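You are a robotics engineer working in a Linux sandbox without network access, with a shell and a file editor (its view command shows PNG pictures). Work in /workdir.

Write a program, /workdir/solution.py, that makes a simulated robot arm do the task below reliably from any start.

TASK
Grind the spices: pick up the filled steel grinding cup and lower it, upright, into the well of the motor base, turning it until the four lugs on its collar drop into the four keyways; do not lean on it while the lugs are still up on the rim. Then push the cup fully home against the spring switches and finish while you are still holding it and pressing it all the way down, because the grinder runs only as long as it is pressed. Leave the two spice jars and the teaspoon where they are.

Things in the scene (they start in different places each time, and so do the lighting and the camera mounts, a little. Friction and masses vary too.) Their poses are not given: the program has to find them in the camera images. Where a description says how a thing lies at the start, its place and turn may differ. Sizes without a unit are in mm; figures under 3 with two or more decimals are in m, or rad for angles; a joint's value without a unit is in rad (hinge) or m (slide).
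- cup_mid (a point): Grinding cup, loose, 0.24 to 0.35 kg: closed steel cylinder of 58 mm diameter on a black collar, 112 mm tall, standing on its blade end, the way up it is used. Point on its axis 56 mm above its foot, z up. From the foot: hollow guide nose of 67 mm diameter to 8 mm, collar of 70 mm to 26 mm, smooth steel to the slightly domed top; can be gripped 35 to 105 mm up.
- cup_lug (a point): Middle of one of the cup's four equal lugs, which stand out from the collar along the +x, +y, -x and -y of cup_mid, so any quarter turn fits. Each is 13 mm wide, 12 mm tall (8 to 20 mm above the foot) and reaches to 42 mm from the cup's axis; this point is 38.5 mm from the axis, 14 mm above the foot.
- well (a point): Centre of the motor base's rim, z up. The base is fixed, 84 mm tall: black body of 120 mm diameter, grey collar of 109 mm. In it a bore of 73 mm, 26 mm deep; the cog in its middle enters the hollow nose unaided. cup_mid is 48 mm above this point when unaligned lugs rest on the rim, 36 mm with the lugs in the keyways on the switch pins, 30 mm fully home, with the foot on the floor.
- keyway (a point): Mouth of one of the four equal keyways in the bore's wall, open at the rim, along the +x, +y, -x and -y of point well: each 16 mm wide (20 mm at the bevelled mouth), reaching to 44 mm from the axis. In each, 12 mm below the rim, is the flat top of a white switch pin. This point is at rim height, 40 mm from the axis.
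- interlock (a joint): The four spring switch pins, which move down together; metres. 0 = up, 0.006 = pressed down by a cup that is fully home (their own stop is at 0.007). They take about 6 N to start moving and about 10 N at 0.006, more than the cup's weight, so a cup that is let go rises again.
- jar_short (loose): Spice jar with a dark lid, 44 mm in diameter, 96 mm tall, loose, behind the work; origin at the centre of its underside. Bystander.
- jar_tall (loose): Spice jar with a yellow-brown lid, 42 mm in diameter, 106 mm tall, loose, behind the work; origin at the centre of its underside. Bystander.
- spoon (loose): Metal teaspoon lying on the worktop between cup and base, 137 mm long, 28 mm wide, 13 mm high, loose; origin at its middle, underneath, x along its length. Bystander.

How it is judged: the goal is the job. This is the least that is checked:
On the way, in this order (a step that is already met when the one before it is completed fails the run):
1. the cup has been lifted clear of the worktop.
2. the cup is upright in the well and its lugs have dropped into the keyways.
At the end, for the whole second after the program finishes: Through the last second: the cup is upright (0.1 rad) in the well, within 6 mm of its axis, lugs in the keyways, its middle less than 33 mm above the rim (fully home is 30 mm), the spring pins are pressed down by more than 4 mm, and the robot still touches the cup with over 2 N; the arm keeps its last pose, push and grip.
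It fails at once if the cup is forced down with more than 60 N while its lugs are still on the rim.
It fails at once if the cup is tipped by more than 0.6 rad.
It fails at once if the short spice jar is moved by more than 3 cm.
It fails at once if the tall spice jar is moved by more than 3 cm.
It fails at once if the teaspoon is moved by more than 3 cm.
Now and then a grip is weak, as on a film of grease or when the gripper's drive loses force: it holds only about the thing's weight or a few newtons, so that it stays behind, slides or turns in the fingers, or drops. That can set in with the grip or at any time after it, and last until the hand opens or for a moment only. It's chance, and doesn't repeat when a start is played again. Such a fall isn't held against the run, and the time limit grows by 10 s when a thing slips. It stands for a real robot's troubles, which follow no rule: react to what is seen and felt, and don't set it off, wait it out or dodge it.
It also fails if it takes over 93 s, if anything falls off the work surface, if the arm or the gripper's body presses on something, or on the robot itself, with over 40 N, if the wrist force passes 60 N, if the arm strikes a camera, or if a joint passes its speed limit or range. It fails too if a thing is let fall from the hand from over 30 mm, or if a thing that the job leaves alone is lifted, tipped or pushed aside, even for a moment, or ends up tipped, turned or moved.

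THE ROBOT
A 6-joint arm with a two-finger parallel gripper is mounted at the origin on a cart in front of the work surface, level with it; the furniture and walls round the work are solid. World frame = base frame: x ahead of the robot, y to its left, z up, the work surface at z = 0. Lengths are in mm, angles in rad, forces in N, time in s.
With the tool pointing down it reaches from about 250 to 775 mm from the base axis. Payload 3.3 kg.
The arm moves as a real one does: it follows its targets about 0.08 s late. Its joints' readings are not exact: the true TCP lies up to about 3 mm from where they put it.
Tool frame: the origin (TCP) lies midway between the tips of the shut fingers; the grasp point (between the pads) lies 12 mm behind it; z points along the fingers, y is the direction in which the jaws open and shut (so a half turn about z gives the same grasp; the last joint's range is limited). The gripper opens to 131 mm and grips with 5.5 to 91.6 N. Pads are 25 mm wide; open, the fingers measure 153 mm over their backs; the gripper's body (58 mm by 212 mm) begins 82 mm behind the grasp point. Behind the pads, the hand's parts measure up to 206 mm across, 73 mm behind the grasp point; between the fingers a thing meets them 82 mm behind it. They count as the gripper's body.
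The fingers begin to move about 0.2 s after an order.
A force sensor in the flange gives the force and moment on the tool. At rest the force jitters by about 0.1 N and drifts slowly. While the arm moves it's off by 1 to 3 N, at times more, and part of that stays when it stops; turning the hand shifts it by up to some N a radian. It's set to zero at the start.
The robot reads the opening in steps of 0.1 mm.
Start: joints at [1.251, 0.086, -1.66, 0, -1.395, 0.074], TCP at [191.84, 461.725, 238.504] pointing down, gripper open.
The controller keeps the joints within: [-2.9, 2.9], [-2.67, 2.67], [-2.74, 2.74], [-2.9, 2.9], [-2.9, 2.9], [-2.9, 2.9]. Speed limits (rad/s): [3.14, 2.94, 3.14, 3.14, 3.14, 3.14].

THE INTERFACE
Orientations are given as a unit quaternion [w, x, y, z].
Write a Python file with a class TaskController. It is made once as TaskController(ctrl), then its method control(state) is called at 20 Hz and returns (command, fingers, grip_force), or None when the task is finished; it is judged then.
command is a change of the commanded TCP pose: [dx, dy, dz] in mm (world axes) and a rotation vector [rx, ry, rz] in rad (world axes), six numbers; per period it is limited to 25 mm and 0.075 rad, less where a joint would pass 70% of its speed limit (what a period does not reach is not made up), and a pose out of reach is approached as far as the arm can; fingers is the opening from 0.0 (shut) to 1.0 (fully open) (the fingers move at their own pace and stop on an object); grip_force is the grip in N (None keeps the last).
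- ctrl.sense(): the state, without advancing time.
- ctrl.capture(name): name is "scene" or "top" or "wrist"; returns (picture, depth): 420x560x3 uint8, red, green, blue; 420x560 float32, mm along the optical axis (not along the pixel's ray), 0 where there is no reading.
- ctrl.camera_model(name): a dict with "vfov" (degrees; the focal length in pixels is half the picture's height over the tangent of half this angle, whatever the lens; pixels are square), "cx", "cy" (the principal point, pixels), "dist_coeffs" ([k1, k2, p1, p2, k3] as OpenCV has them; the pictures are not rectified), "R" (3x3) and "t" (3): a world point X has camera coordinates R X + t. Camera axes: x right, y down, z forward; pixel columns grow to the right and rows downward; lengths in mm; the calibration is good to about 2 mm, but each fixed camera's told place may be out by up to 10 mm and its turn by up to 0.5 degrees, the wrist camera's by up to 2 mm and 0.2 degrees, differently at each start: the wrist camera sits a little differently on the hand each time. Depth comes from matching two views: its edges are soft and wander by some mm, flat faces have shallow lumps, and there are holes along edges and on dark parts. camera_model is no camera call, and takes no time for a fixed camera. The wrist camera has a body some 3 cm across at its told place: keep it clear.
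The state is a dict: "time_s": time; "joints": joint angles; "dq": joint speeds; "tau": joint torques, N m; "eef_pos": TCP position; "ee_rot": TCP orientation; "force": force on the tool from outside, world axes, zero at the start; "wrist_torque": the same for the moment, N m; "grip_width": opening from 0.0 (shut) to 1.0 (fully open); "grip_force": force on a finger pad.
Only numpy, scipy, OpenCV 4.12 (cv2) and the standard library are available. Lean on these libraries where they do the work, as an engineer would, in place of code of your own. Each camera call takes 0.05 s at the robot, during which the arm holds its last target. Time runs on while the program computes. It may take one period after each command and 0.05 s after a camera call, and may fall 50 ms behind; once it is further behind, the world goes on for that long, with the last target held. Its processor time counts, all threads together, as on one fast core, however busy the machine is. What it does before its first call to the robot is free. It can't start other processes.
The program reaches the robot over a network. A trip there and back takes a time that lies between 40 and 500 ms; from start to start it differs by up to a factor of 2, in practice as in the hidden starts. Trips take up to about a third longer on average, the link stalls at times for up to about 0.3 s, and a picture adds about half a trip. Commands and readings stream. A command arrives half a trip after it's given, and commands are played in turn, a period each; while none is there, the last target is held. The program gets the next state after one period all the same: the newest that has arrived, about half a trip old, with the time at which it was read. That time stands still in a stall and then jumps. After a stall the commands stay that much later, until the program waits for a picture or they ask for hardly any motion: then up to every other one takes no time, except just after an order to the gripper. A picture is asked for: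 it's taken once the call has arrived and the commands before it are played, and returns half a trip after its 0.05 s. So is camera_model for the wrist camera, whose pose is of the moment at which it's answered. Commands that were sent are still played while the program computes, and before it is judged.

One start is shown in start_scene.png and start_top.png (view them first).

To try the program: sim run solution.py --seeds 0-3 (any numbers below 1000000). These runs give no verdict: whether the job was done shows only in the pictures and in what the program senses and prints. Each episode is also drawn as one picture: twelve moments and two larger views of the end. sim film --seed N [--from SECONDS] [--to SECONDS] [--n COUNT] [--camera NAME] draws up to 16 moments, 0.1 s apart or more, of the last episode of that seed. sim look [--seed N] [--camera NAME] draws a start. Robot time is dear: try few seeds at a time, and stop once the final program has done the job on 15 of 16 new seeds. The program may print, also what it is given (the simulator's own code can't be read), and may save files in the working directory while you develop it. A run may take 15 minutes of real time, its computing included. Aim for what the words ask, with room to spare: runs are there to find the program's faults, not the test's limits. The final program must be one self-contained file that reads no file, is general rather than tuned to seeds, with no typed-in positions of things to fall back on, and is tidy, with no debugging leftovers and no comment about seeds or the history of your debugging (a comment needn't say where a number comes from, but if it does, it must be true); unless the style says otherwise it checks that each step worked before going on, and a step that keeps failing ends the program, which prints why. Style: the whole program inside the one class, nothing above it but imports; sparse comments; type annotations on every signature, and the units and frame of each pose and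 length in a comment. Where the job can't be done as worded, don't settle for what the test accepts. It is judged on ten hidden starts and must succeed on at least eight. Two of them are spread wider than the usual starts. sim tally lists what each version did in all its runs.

View /workdir/start_scene.png

View /workdir/start_top.png

```bash
cd /workdir; ls -la; sim --help; sim run --help; sim look --help; sim film --help; nproc; python3 -V
```

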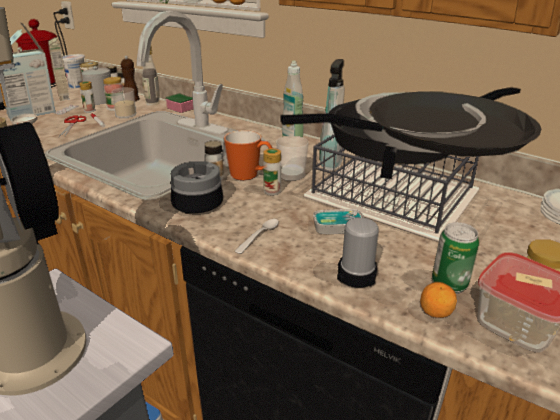

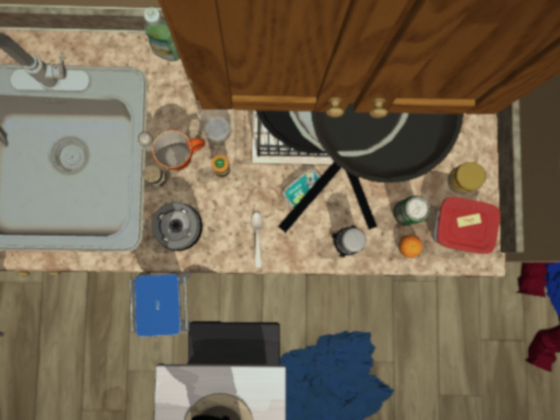

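```text
total 684
drwxr-xr-x  3 agent agent   4096 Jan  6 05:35 .
drwxr-xr-x 23 root  root    4096 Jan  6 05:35 ..
drwxr-xr-x  2 agent agent   4096 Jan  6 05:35 pics
-rw-r--r--  1 agent agent 393436 Jan  1  1970 start_scene.png
-rw-r--r--  1 agent agent 287468 Jan  1  1970 start_top.png
usage: sim [-h] {run,look,film,tally} ...

positional arguments:
  {run,look,film,tally}

options:
  -h, --help            show this help message and exit
usage: sim run [-h] [--seeds SEEDS] [--film] program

positional arguments:
  program

options:
  -h, --help     show this help message and exit
  --seeds SEEDS
  --film
usage: sim look [-h] [--seed SEED] [--camera CAMERA]

options:
  -h, --help       show this help message and exit
  --seed SEED
  --camera CAMERA
usage: sim film [-h] [--seed SEED] [--from START] [--to STOP] [--n N]
                [--camera CAMERA]

options:
  -h, --help       show this help message and exit
  --seed SEED
  --from START
  --to STOP
  --n N
  --camera CAMERA
4
Python 3.13.15
```

```bash
cd /workdir; ls pics; sim tally; for s in 1 2 3 4 5 6; do sim look --seed $s; done; sim look --seed 1 --camera wrist; ls pics
```

```text
no runs yet
picture: /workdir/pics/look_1.png
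picture: /workdir/pics/look_2.png
picture: /workdir/pics/look_3.png
picture: /workdir/pics/look_4.png
picture: /workdir/pics/look_5.png
picture: /workdir/pics/look_6.png
picture: /workdir/pics/look_7.png
look_1.png
look_2.png
look_3.png
look_4.png
look_5.png
look_6.png
look_7.png
```

```bash
cd /workdir; python3 -c "
import cv2,numpy as np
im=[cv2.imread(f'pics/look_{i}.png') for i in range(1,8)]
print([i.shape for i in im])
"
```

View /workdir/pics/look_1.png

View /workdir/pics/look_7.png

```text
[(420, 560, 3), (420, 560, 3), (420, 560, 3), (420, 560, 3), (420, 560, 3), (420, 560, 3), (420, 560, 3)]
```

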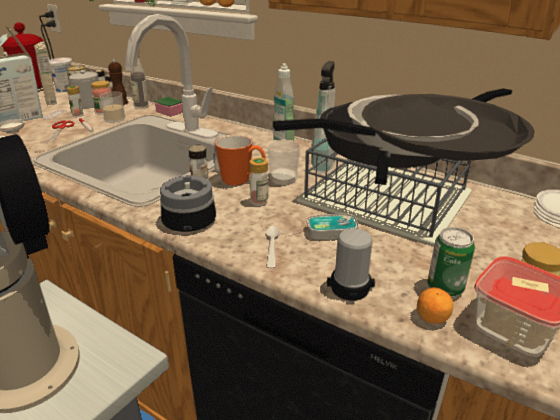

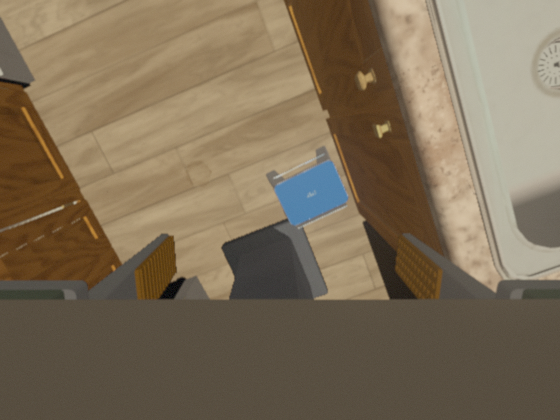

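```bash
cd /workdir; mkdir -p data; cat > probe0.py <<'E'
import numpy as np, pickle, time, os
class TaskController:
    def __init__(s, ctrl):
        s.c=ctrl
    def control(s, st):
        d={'st':st}
        for n in ('scene','top','wrist'):
            t=s.c.sense()['time_s']
            d[n]=(s.c.capture(n), s.c.camera_model(n))
            print(n, t, s.c.sense()['time_s'])
        k=len([f for f in os.listdir('/workdir/data') if f.startswith('p0_')])
        pickle.dump(d,open(f'/workdir/data/p0_{k}_{os.getpid()}.pkl','wb'))
        print(st); 
        for n in ('scene','top','wrist'): print(n,d[n][1], -np.array(d[n][1]['R']).T@np.array(d[n][1]['t']))
        return None
E
sim run probe0.py --seeds 0-3; ls data pics
python3 -c "
import cv2,numpy as np
im=[cv2.imread(f'pics/look_{i}.png') for i in range(1,7)]
cv2.imwrite('m.png',np.vstack([np.hstack(im[:3]),np.hstack(im[3:])]))
"
```

View /workdir/m.png

```text
seed 0: ran (4.23 s)
  peaks (forces smoothed over 0.04 s; joint_speed as a share of its limit): {'wrist_N': 0.02, 'joint_speed': 0.0}
  printed:
    scene 0.0 0.55
    top 0.55 1.3417
    wrist 1.3417 2.6833
    {'time_s': 0.0, 'joints': array([ 1.25098755e+00,  8.64908731e-02, -1.66076568e+00,  1.18065971e-04,
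           -1.39520076e+00,  7.39676969e-02]), 'dq': array([ 0.00132253, -0.00080332, -0.00262963, -0.00134617, -0.00234522,
           -0.00030616]), 'tau': array([ 4.54054826e-03, -2.23924820e+01,  2.30485384e+01, -9.82009426e-01,
            4.36950754e-03,  2.87787803e-03]), 'eef_pos': array([191.73909042, 461.52818371, 238.08710629]), 'ee_rot': array([ 2.20087571e-04,  8.31774435e-01,  5.55113591e-01, -3.76627873e-04]), 'force': array([0., 0., 0.]), 'wrist_torque': array([-6.27189659e-05, -8.82475888e-04,  5.33818842e-04]), 'grip_force': 0.0, 'grip_width': 0.9998932764140877}
    scene {'vfov': 46.67246420683355, 'cx': 274.7756644392621, 'cy': 194.7364556200792, 'dist_coeffs': array([-0.11959973,  0.        ,  0.        ,  0.        ,  0.        ]), 'R': array([[ 0.55409815, -0.83183032, -0.03214913],
           [-0.41167499, -0.24024885, -0.87909282],
           [ 0.72353227,  0.5003387 , -0.47556518]]), 't': array([-377.89414465,  252.94487074,  713.24913893])} [-202.53724679 -610.44023926  549.40950514]
    top {'vfov': 41.3384737734122, 'cx': 267.73877990004166, 'cy': 207.31492101206263, 'dist_coeffs': array([0.02145261, 0.        , 0.        , 0.        , 0.        ]), 'R': array([[-1.68633006e-04, -9.99999075e-01,  1.34994022e-03],
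           [-9.96386239e-01,  5.33624573e-05, -8.49379820e-02],
           [ 8.49378314e-02, -1.35938521e-03, -9.96385325e-01]]), 't': array([ -81.26721896,  545.63874117, 1348.37538191])} [ 429.12514771  -79.46329884 1389.95660329]
    wrist {'vfov': 65.47672925562212, 'cx': 276.5532186337907, 'cy': 206.92452712092506, 'dist_coeffs': array([0.00253283, 0.        , 0.        , 0.        , 0.        ]), 'R': array([[ 9.23563790e-01, -3.83444610e-01,  3.96158313e-04],
           [-3.72098395e-01, -8.95984893e-01,  2.42391946e-01],
           [-9.25889333e-02, -2.24011834e-01, -9.70178328e-01]]), 't': array([  6.41230856, 454.07266466, 546.66441067])} [213.65260826 531.76031041 420.29586679]
seed 1: ran (3.04 s)
  peaks (forces smoothed over 0.04 s; joint_speed as a share of its limit): {'wrist_N': 0.02, 'joint_speed': 0.0}
  printed:
    scene 0.0 0.3333
    top 0.3333 0.825
    wrist 0.825 1.6
    {'time_s': 0.0, 'joints': array([ 1.25100251e+00,  8.65045817e-02, -1.66078654e+00,  1.03176476e-04,
           -1.39519653e+00,  7.40072628e-02]), 'dq': array([-0.00056859,  0.00052979, -0.00222629, -0.00032182,  0.00291716,
            0.00207999]), 'tau': array([ 6.06644241e-03, -2.24017090e+01,  2.30520210e+01, -9.80964449e-01,
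            1.21451245e-02,  6.61590137e-03]), 'eef_pos': array([191.73453406, 461.52189703, 238.07132026]), 'ee_rot': array([ 2.35209306e-04,  8.31780536e-01,  5.55104437e-01, -3.84075723e-04]), 'force': array([0., 0., 0.]), 'wrist_torque': array([0.0102284 , 0.00681854, 0.00385417]), 'grip_force': 0.0, 'grip_width': 0.9998932764140877}
    scene {'vfov': 46.67246420683355, 'cx': 274.7756644392621, 'cy': 194.7364556200792, 'dist_coeffs': array([-0.11959973,  0.        ,  0.        ,  0.        ,  0.        ]), 'R': array([[ 0.56416279, -0.82564892, -0.00492119],
           [-0.39139284, -0.26217968, -0.88208472],
           [ 0.72700206,  0.4995655 , -0.47106509]]), 't': array([-381.00260805,  256.41736252,  687.67768747])} [-184.63568304 -590.88701259  548.24780519]
    top {'vfov': 41.3384737734122, 'cx': 267.73877990004166, 'cy': 207.31492101206263, 'dist_coeffs': array([0.02145261, 0.        , 0.        , 0.        , 0.        ]), 'R': array([[-0.01914021, -0.99981302,  0.00275138],
           [-0.99796979,  0.01893759, -0.06080842],
           [ 0.06074495, -0.00390968, -0.99814566]]), 't': array([ -84.31602646,  508.82754824, 1353.63398012])} [ 423.95427228  -88.64395608 1382.29687201]
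    wrist {'vfov': 65.47672925562212, 'cx': 276.5532186337907, 'cy': 206.92452712092506, 'dist_coeffs': array([0.00253283, 0.        , 0.        , 0.        , 0.        ]), 'R': array([[ 9.23563742e-01, -3.83444725e-01,  3.96070021e-04],
           [-3.72098522e-01, -8.95984942e-01,  2.42391571e-01],
           [-9.25888963e-02, -2.24011443e-01, -9.70178422e-01]]), 't': array([  6.41513728, 454.07299983, 546.66504385])} [213.65021693 531.7616464  420.29662091]
seed 2: ran (3.63 s)
  peaks (forces smoothed over 0.04 s; joint_speed as a share of its limit): {'wrist_N': 0.02, 'joint_speed': 0.0}
  printed:
    scene 0.0 0.4167
    top 0.4167 1.0833
    wrist 1.0833 2.1333
    {'time_s': 0.0, 'joints': array([ 1.25102264e+00,  8.65050937e-02, -1.66077692e+00,  1.16671055e-04,
           -1.39521281e+00,  7.40192634e-02]), 'dq': array([-0.00090961, -0.00117763,  0.00184803,  0.00077869,  0.00159207,
           -0.00231701]), 'tau': array([ 4.56582629e-03, -2.24079116e+01,  2.30482634e+01, -9.82149701e-01,
            5.00799001e-03, -5.00537548e-03]), 'eef_pos': array([191.72032638, 461.52563612, 238.07486987]), 'ee_rot': array([ 2.32181592e-04,  8.31778933e-01,  5.55106837e-01, -3.90983076e-04]), 'force': array([0., 0., 0.]), 'wrist_torque': array([-0.00015702,  0.00148596,  0.00112055]), 'grip_force': 0.0, 'grip_width': 0.9998932764140877}
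    scene {'vfov': 46.67246420683355, 'cx': 274.7756644392621, 'cy': 194.7364556200792, 'dist_coeffs': array([-0.11959973,  0.        ,  0.        ,  0.        ,  0.        ]), 'R': array([[ 5.64936132e-01, -8.25134621e-01, -1.56573842e-04],
           [-3.95648789e-01, -2.70718114e-01, -8.77595430e-01],
           [ 7.24091985e-01,  4.95847316e-01, -4.79401958e-01]]), 't': array([-383.41666328,  239.26691191,  717.80325251])} [-208.48399092 -607.51729203  554.03579988]
    top {'vfov': 41.3384737734122, 'cx': 267.73877990004166, 'cy': 207.31492101206263, 'dist_coeffs': array([0.02145261, 0.        , 0.        , 0.        , 0.        ]), 'R': array([[-0.02999753, -0.99952953, -0.0063925 ],
           [-0.99600933,  0.03042847, -0.08390185],
           [ 0.0840569 ,  0.00385014, -0.99645352]]), 't': array([ -76.5748979 ,  533.84055097, 1376.21485475])} [ 413.73276392  -98.08144461 1415.63484188]
    wrist {'vfov': 65.47672925562212, 'cx': 276.5532186337907, 'cy': 206.92452712092506, 'dist_coeffs': array([0.00253283, 0.        , 0.        , 0.        , 0.        ]), 'R': array([[ 9.23563738e-01, -3.83444735e-01,  3.96024592e-04],
           [-3.72098504e-01, -8.95984900e-01,  2.42391755e-01],
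           [-9.25890103e-02, -2.24011596e-01, -9.70178375e-01]]), 't': array([  6.41895123, 454.07071636, 546.6651099 ])} [213.64590517 531.76114184 420.29712824]
seed 3: ran (3.45 s)
  peaks (forces smoothed over 0.04 s; joint_speed as a share of its limit): {'wrist_N': 0.02, 'joint_speed': 0.0}
  printed:
    scene 0.0 0.4167
    top 0.4167 1.0
    wrist 1.0 1.9667
    {'time_s': 0.0, 'joints': array([ 1.25100813e+00,  8.65024022e-02, -1.66079186e+00,  1.14971133e-04,
           -1.39517640e+00,  7.39993810e-02]), 'dq': array([-0.00135998,  0.00141408,  0.00040826,  0.00132306, -0.00060522,
           -0.00167481]), 'tau': array([-1.32350419e-03, -2.24183325e+01,  2.30466781e+01, -9.74255421e-01,
            8.32844695e-03, -9.45810674e-04]), 'eef_pos': array([191.72957617, 461.52871186, 238.06934375]), 'ee_rot': array([ 2.25405161e-04,  8.31777364e-01,  5.55109198e-01, -3.80948457e-04]), 'force': array([0., 0., 0.]), 'wrist_torque': array([-0.00805225,  0.0012612 ,  0.00613843]), 'grip_force': 0.0, 'grip_width': 0.9998932764140877}
    scene {'vfov': 46.67246420683355, 'cx': 274.7756644392621, 'cy': 194.7364556200792, 'dist_coeffs': array([-0.11959973,  0.        ,  0.        ,  0.        ,  0.        ]), 'R': array([[ 0.59202077, -0.805523  ,  0.02537918],
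           [-0.3683283 , -0.2984448 , -0.88049132],
           [ 0.71683029,  0.51192128, -0.47338244]]), 't': array([-376.41185824,  241.4844717 ,  710.65450453])} [-197.629474   -594.93778809  558.58936727]
    top {'vfov': 41.3384737734122, 'cx': 267.73877990004166, 'cy': 207.31492101206263, 'dist_coeffs': array([0.02145261, 0.        , 0.        , 0.        , 0.        ]), 'R': array([[-1.23429571e-02, -9.99923128e-01, -1.17839701e-03],
           [-9.97585530e-01,  1.23946323e-02, -6.83336184e-02],
           [ 6.83429713e-02,  3.32112882e-04, -9.97661830e-01]]), 't': array([ -91.30062428,  525.03131338, 1377.15823983])} [ 428.51763525  -98.25854793 1409.70791144]
    wrist {'vfov': 65.47672925562212, 'cx': 276.5532186337907, 'cy': 206.92452712092506, 'dist_coeffs': array([0.00253283, 0.        , 0.        , 0.        , 0.        ]), 'R': array([[ 9.23563730e-01, -3.83444754e-01,  3.96066646e-04],
           [-3.72098550e-01, -8.95984931e-01,  2.42391569e-01],
           [-9.25889057e-02, -2.24011437e-01, -9.70178422e-01]]), 't': array([  6.41435123, 454.07288235, 546.66479428])} [213.65089396 531.76117571 420.29640875]
4 run
data:
p0_0_993.pkl
p0_1_995.pkl
p0_2_994.pkl
p0_3_992.pkl

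pics:
look_1.png
look_2.png
look_3.png
look_4.png
look_5.png
look_6.png
look_7.png
```

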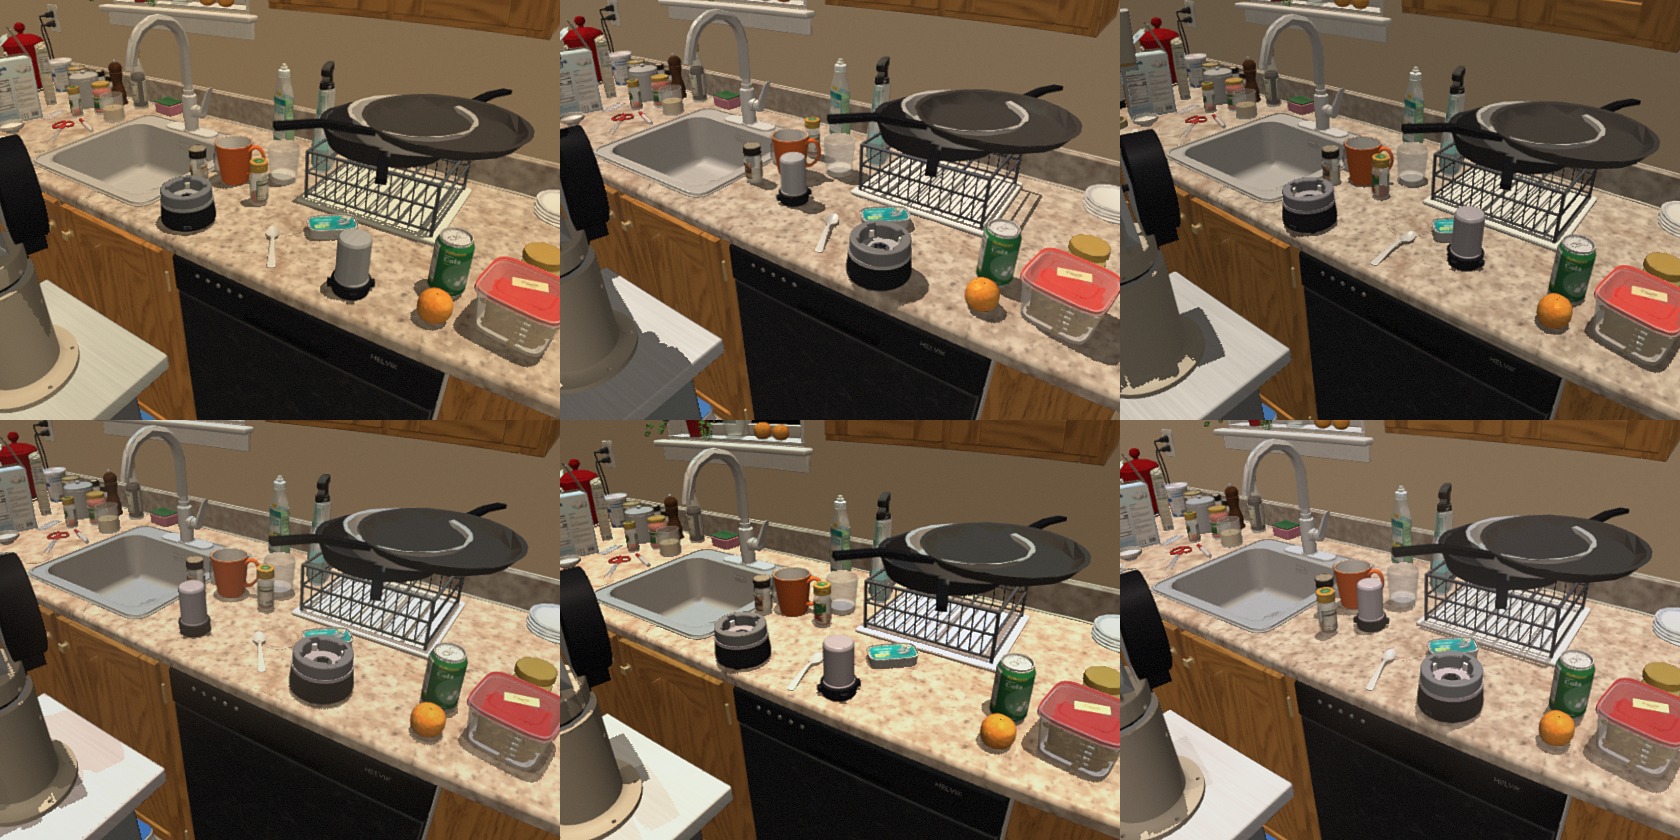

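```bash
cd /workdir; cat > lib.py <<'E'
import numpy as np, cv2, pickle, glob
def K(m):
    f=210/np.tan(np.radians(m['vfov'])/2)
    return np.array([[f,0,m['cx']],[0,f,m['cy']],[0,0,1]])
def cloud(dep,m):
    u,v=np.meshgrid(np.arange(560.),np.arange(420.))
    n=cv2.undistortPoints(np.stack([u,v],-1).reshape(-1,1,2),K(m),np.array(m['dist_coeffs'])).reshape(420,560,2)
    P=np.concatenate([n,np.ones((420,560,1))],-1)*dep[...,None]
    return (P-m['t'])@m['R']
def hmap(P,ok,col,x0=250,x1=800,y0=-500,y1=400,res=2):
    p=P[ok];c=col[ok]
    i=((x1-p[:,0])/res).astype(int);j=((y1-p[:,1])/res).astype(int)
    H=int((x1-x0)/res);W=int((y1-y0)/res)
    k=(i>=0)&(i<H)&(j>=0)&(j<W)
    o=np.argsort(p[k,2]);Z=np.full((H,W),-50.);C=np.zeros((H,W,3),np.uint8)
    Z[i[k][o],j[k][o]]=p[k,2][o];C[i[k][o],j[k][o]]=c[k][o]
    return Z,C
def cm(Z,a,b): return cv2.applyColorMap((np.clip((Z-a)/(b-a),0,1)*255).astype(np.uint8),cv2.COLORMAP_TURBO)
E
python3 -c "import matplotlib" ; cat > v0.py <<'E'
from lib import *
rows=[]
for f in sorted(glob.glob('data/p0_*'))[:3]:
    d=pickle.load(open(f,'rb'));r=[]
    for n in('top','scene'):
        (im,dep),m=d[n];P=cloud(dep,m)
        z=cm(P[...,2],-20,280);z[dep==0]=0;r.append(z)
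        if n=='top':
            r.append(im[...,::-1])
    rows.append(np.hstack(r))
cv2.imwrite('m.png',np.vstack(rows))
d=pickle.load(open(sorted(glob.glob('data/p0_*'))[0],'rb'));r=[]
for n in('top','scene'):
    (im,dep),m=d[n];P=cloud(dep,m)
    Z,C=hmap(P,dep>0,im[...,::-1],res=3)
    z=cv2.resize(cm(Z,-20,280),None,fx=4,fy=4,interpolation=0)
    for x in range(300,800,100):
        cv2.line(z,(0,int((800-x)*4/3)),(1200,int((800-x)*4/3)),(255,255,255));cv2.putText(z,str(x),(0,int((800-x)*4/3)),0,.5,(255,255,255))
    for y in range(-400,400,100):
        cv2.line(z,(int((400-y)*4/3),0),(int((400-y)*4/3),800),(255,255,255));cv2.putText(z,str(y),(int((400-y)*4/3),720),0,.5,(255,255,255))
    r.append(z)
cv2.imwrite('m2.png',np.vstack(r))
E
python3 v0.py
```

View /workdir/m.png

View /workdir/m2.png

```text
Traceback (most recent call last):
  File "<string>", line 1, in <module>
    import matplotlib
ModuleNotFoundError: No module named 'matplotlib'
```

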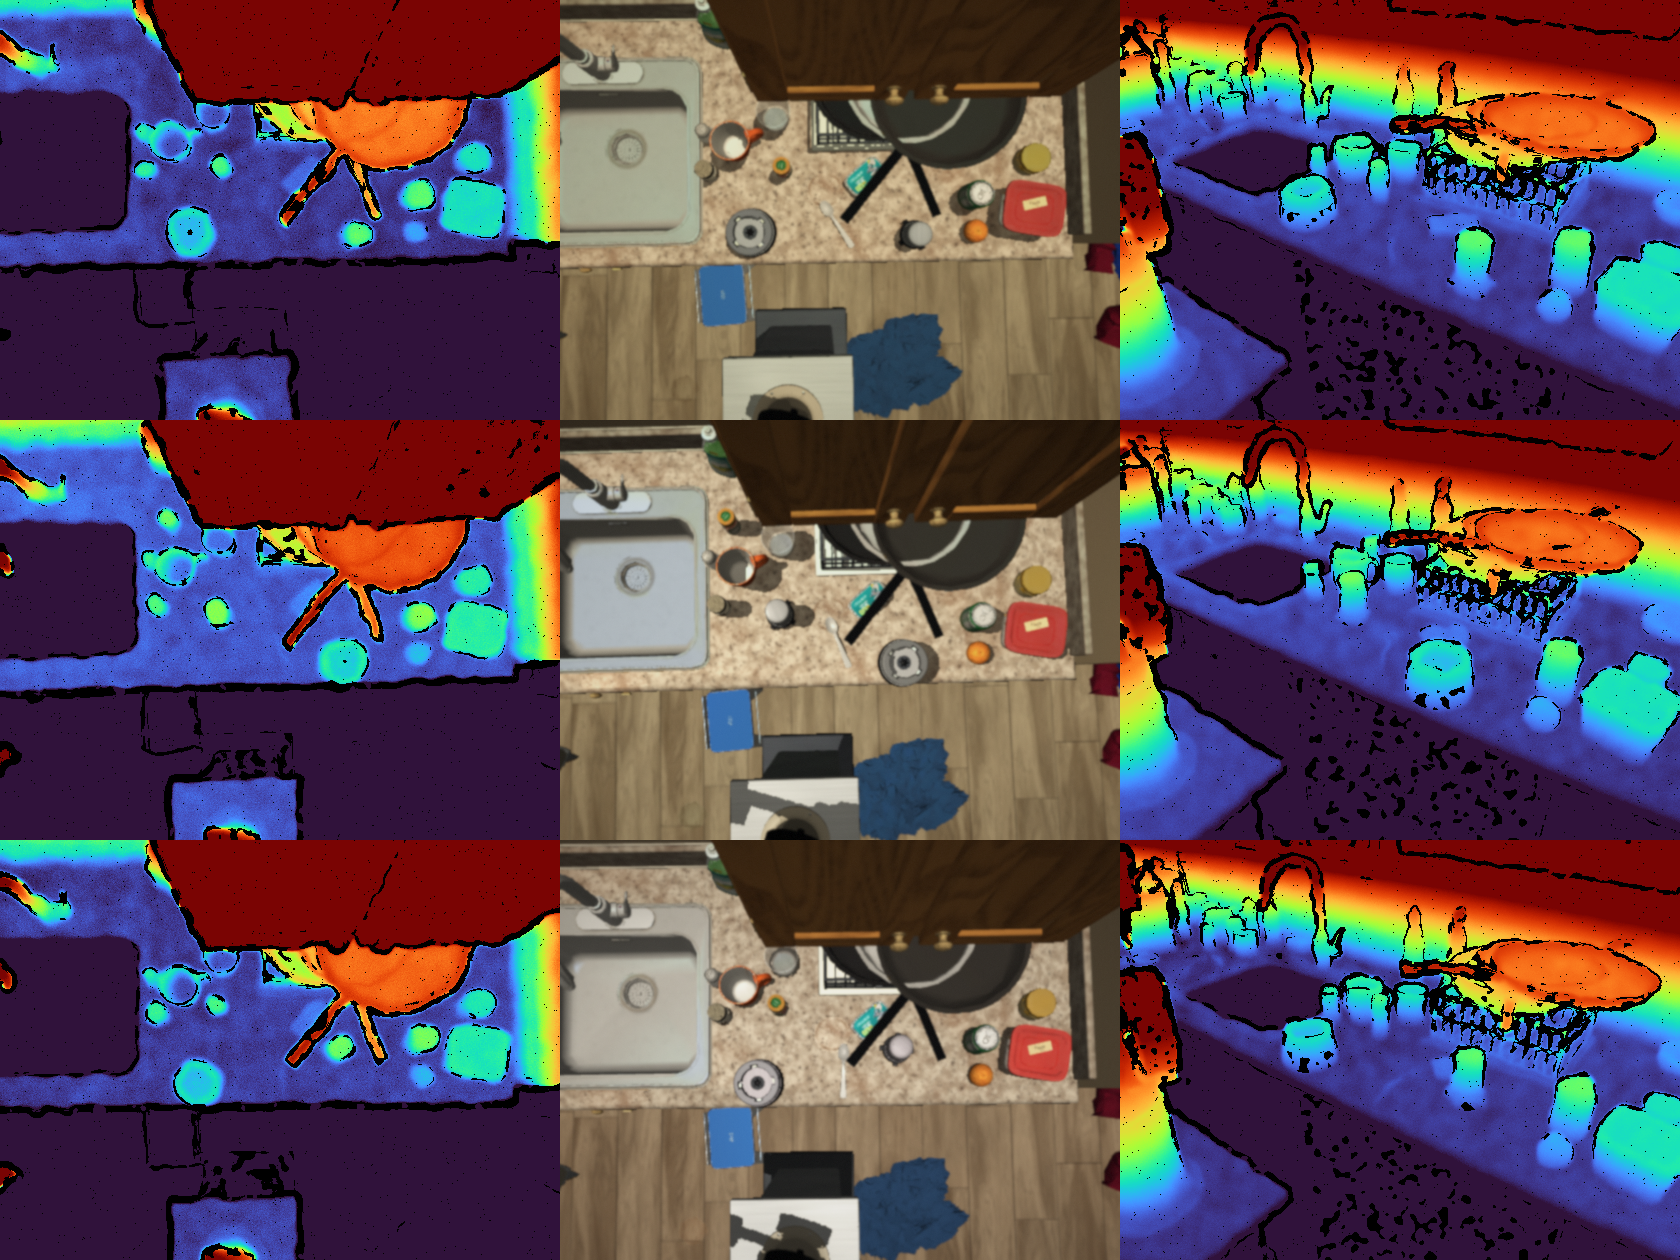

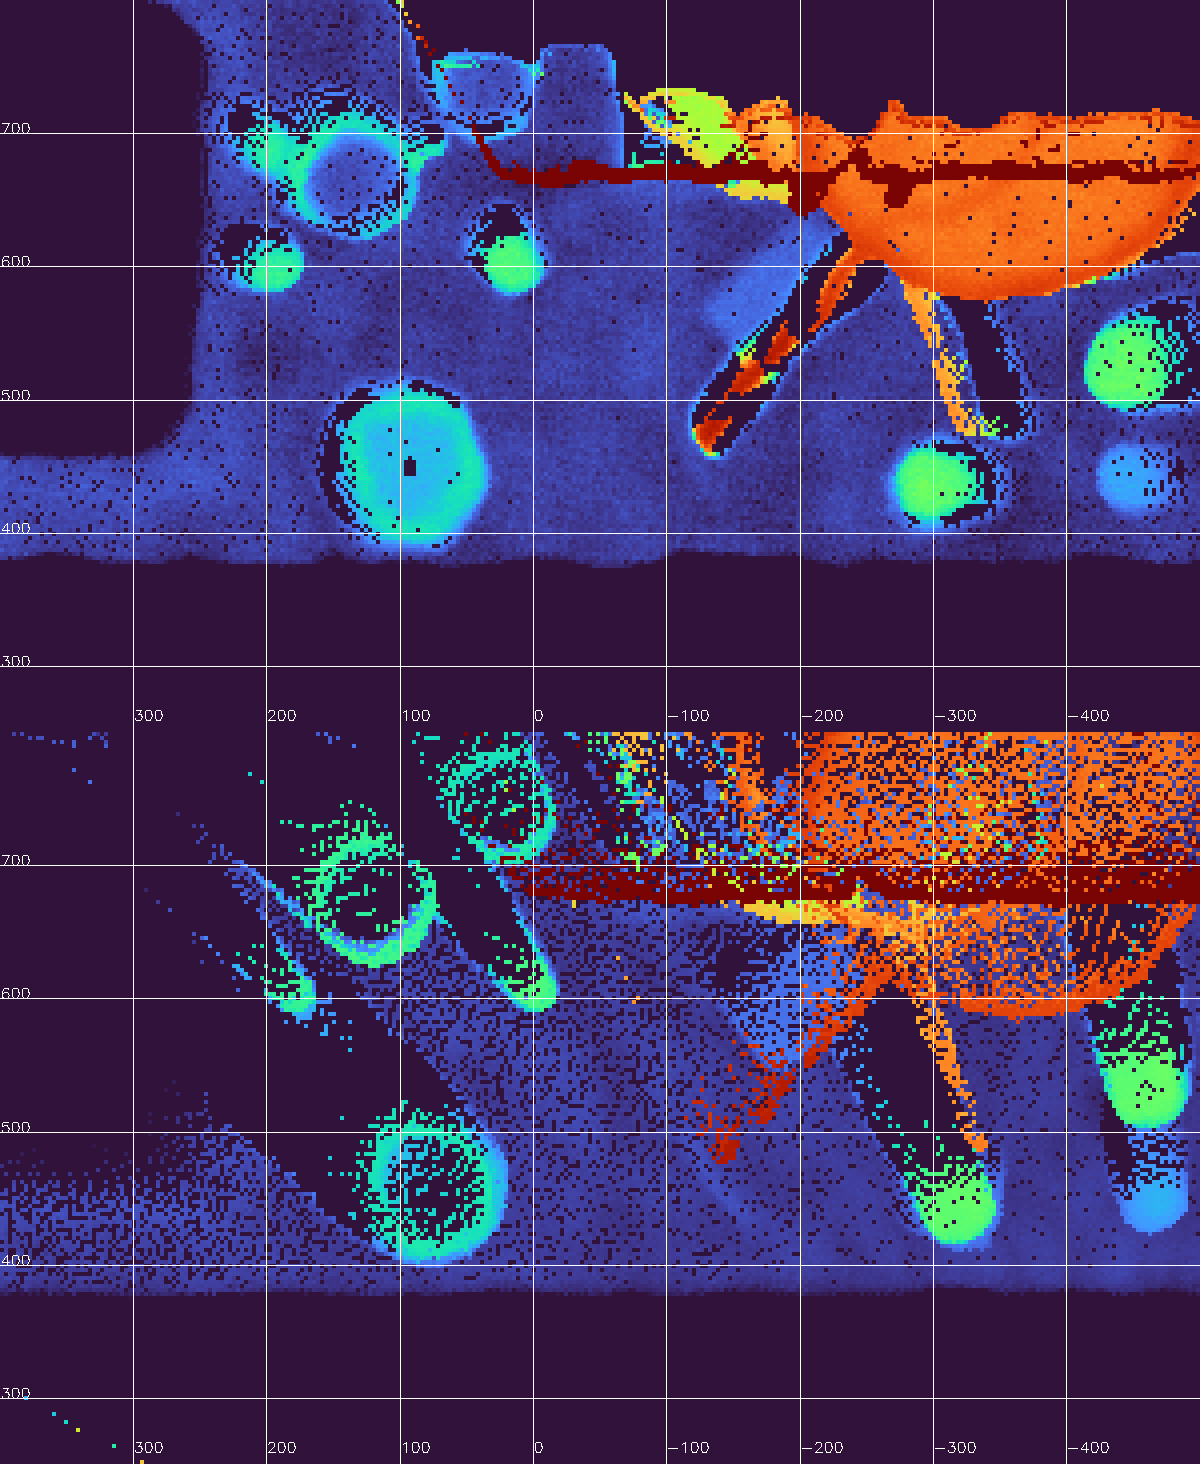

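```bash
cd /workdir; for s in $(seq 4 27); do f=$(sim look --seed $s --camera top | awk '{print $2}'); cp $f data/top_$s.png; done; python3 -c "
import cv2,numpy as np
im=[]
for s in range(4,28):
    i=cv2.resize(cv2.imread(f'data/top_{s}.png')[90:290,120:450],None,fx=1.3,fy=1.3);cv2.putText(i,str(s),(5,20),0,.7,(0,0,255),2);im.append(i)
cv2.imwrite('m.png',np.vstack([np.hstack(im[i:i+4]) for i in range(0,24,4)]))
"; sim film --seed 0 --n 2; sim look --seed 0 --camera foo
```

View /workdir/m.png

```text
picture: /workdir/pics/part_0_0.png
refused: cameras: scene, top, wrist
```

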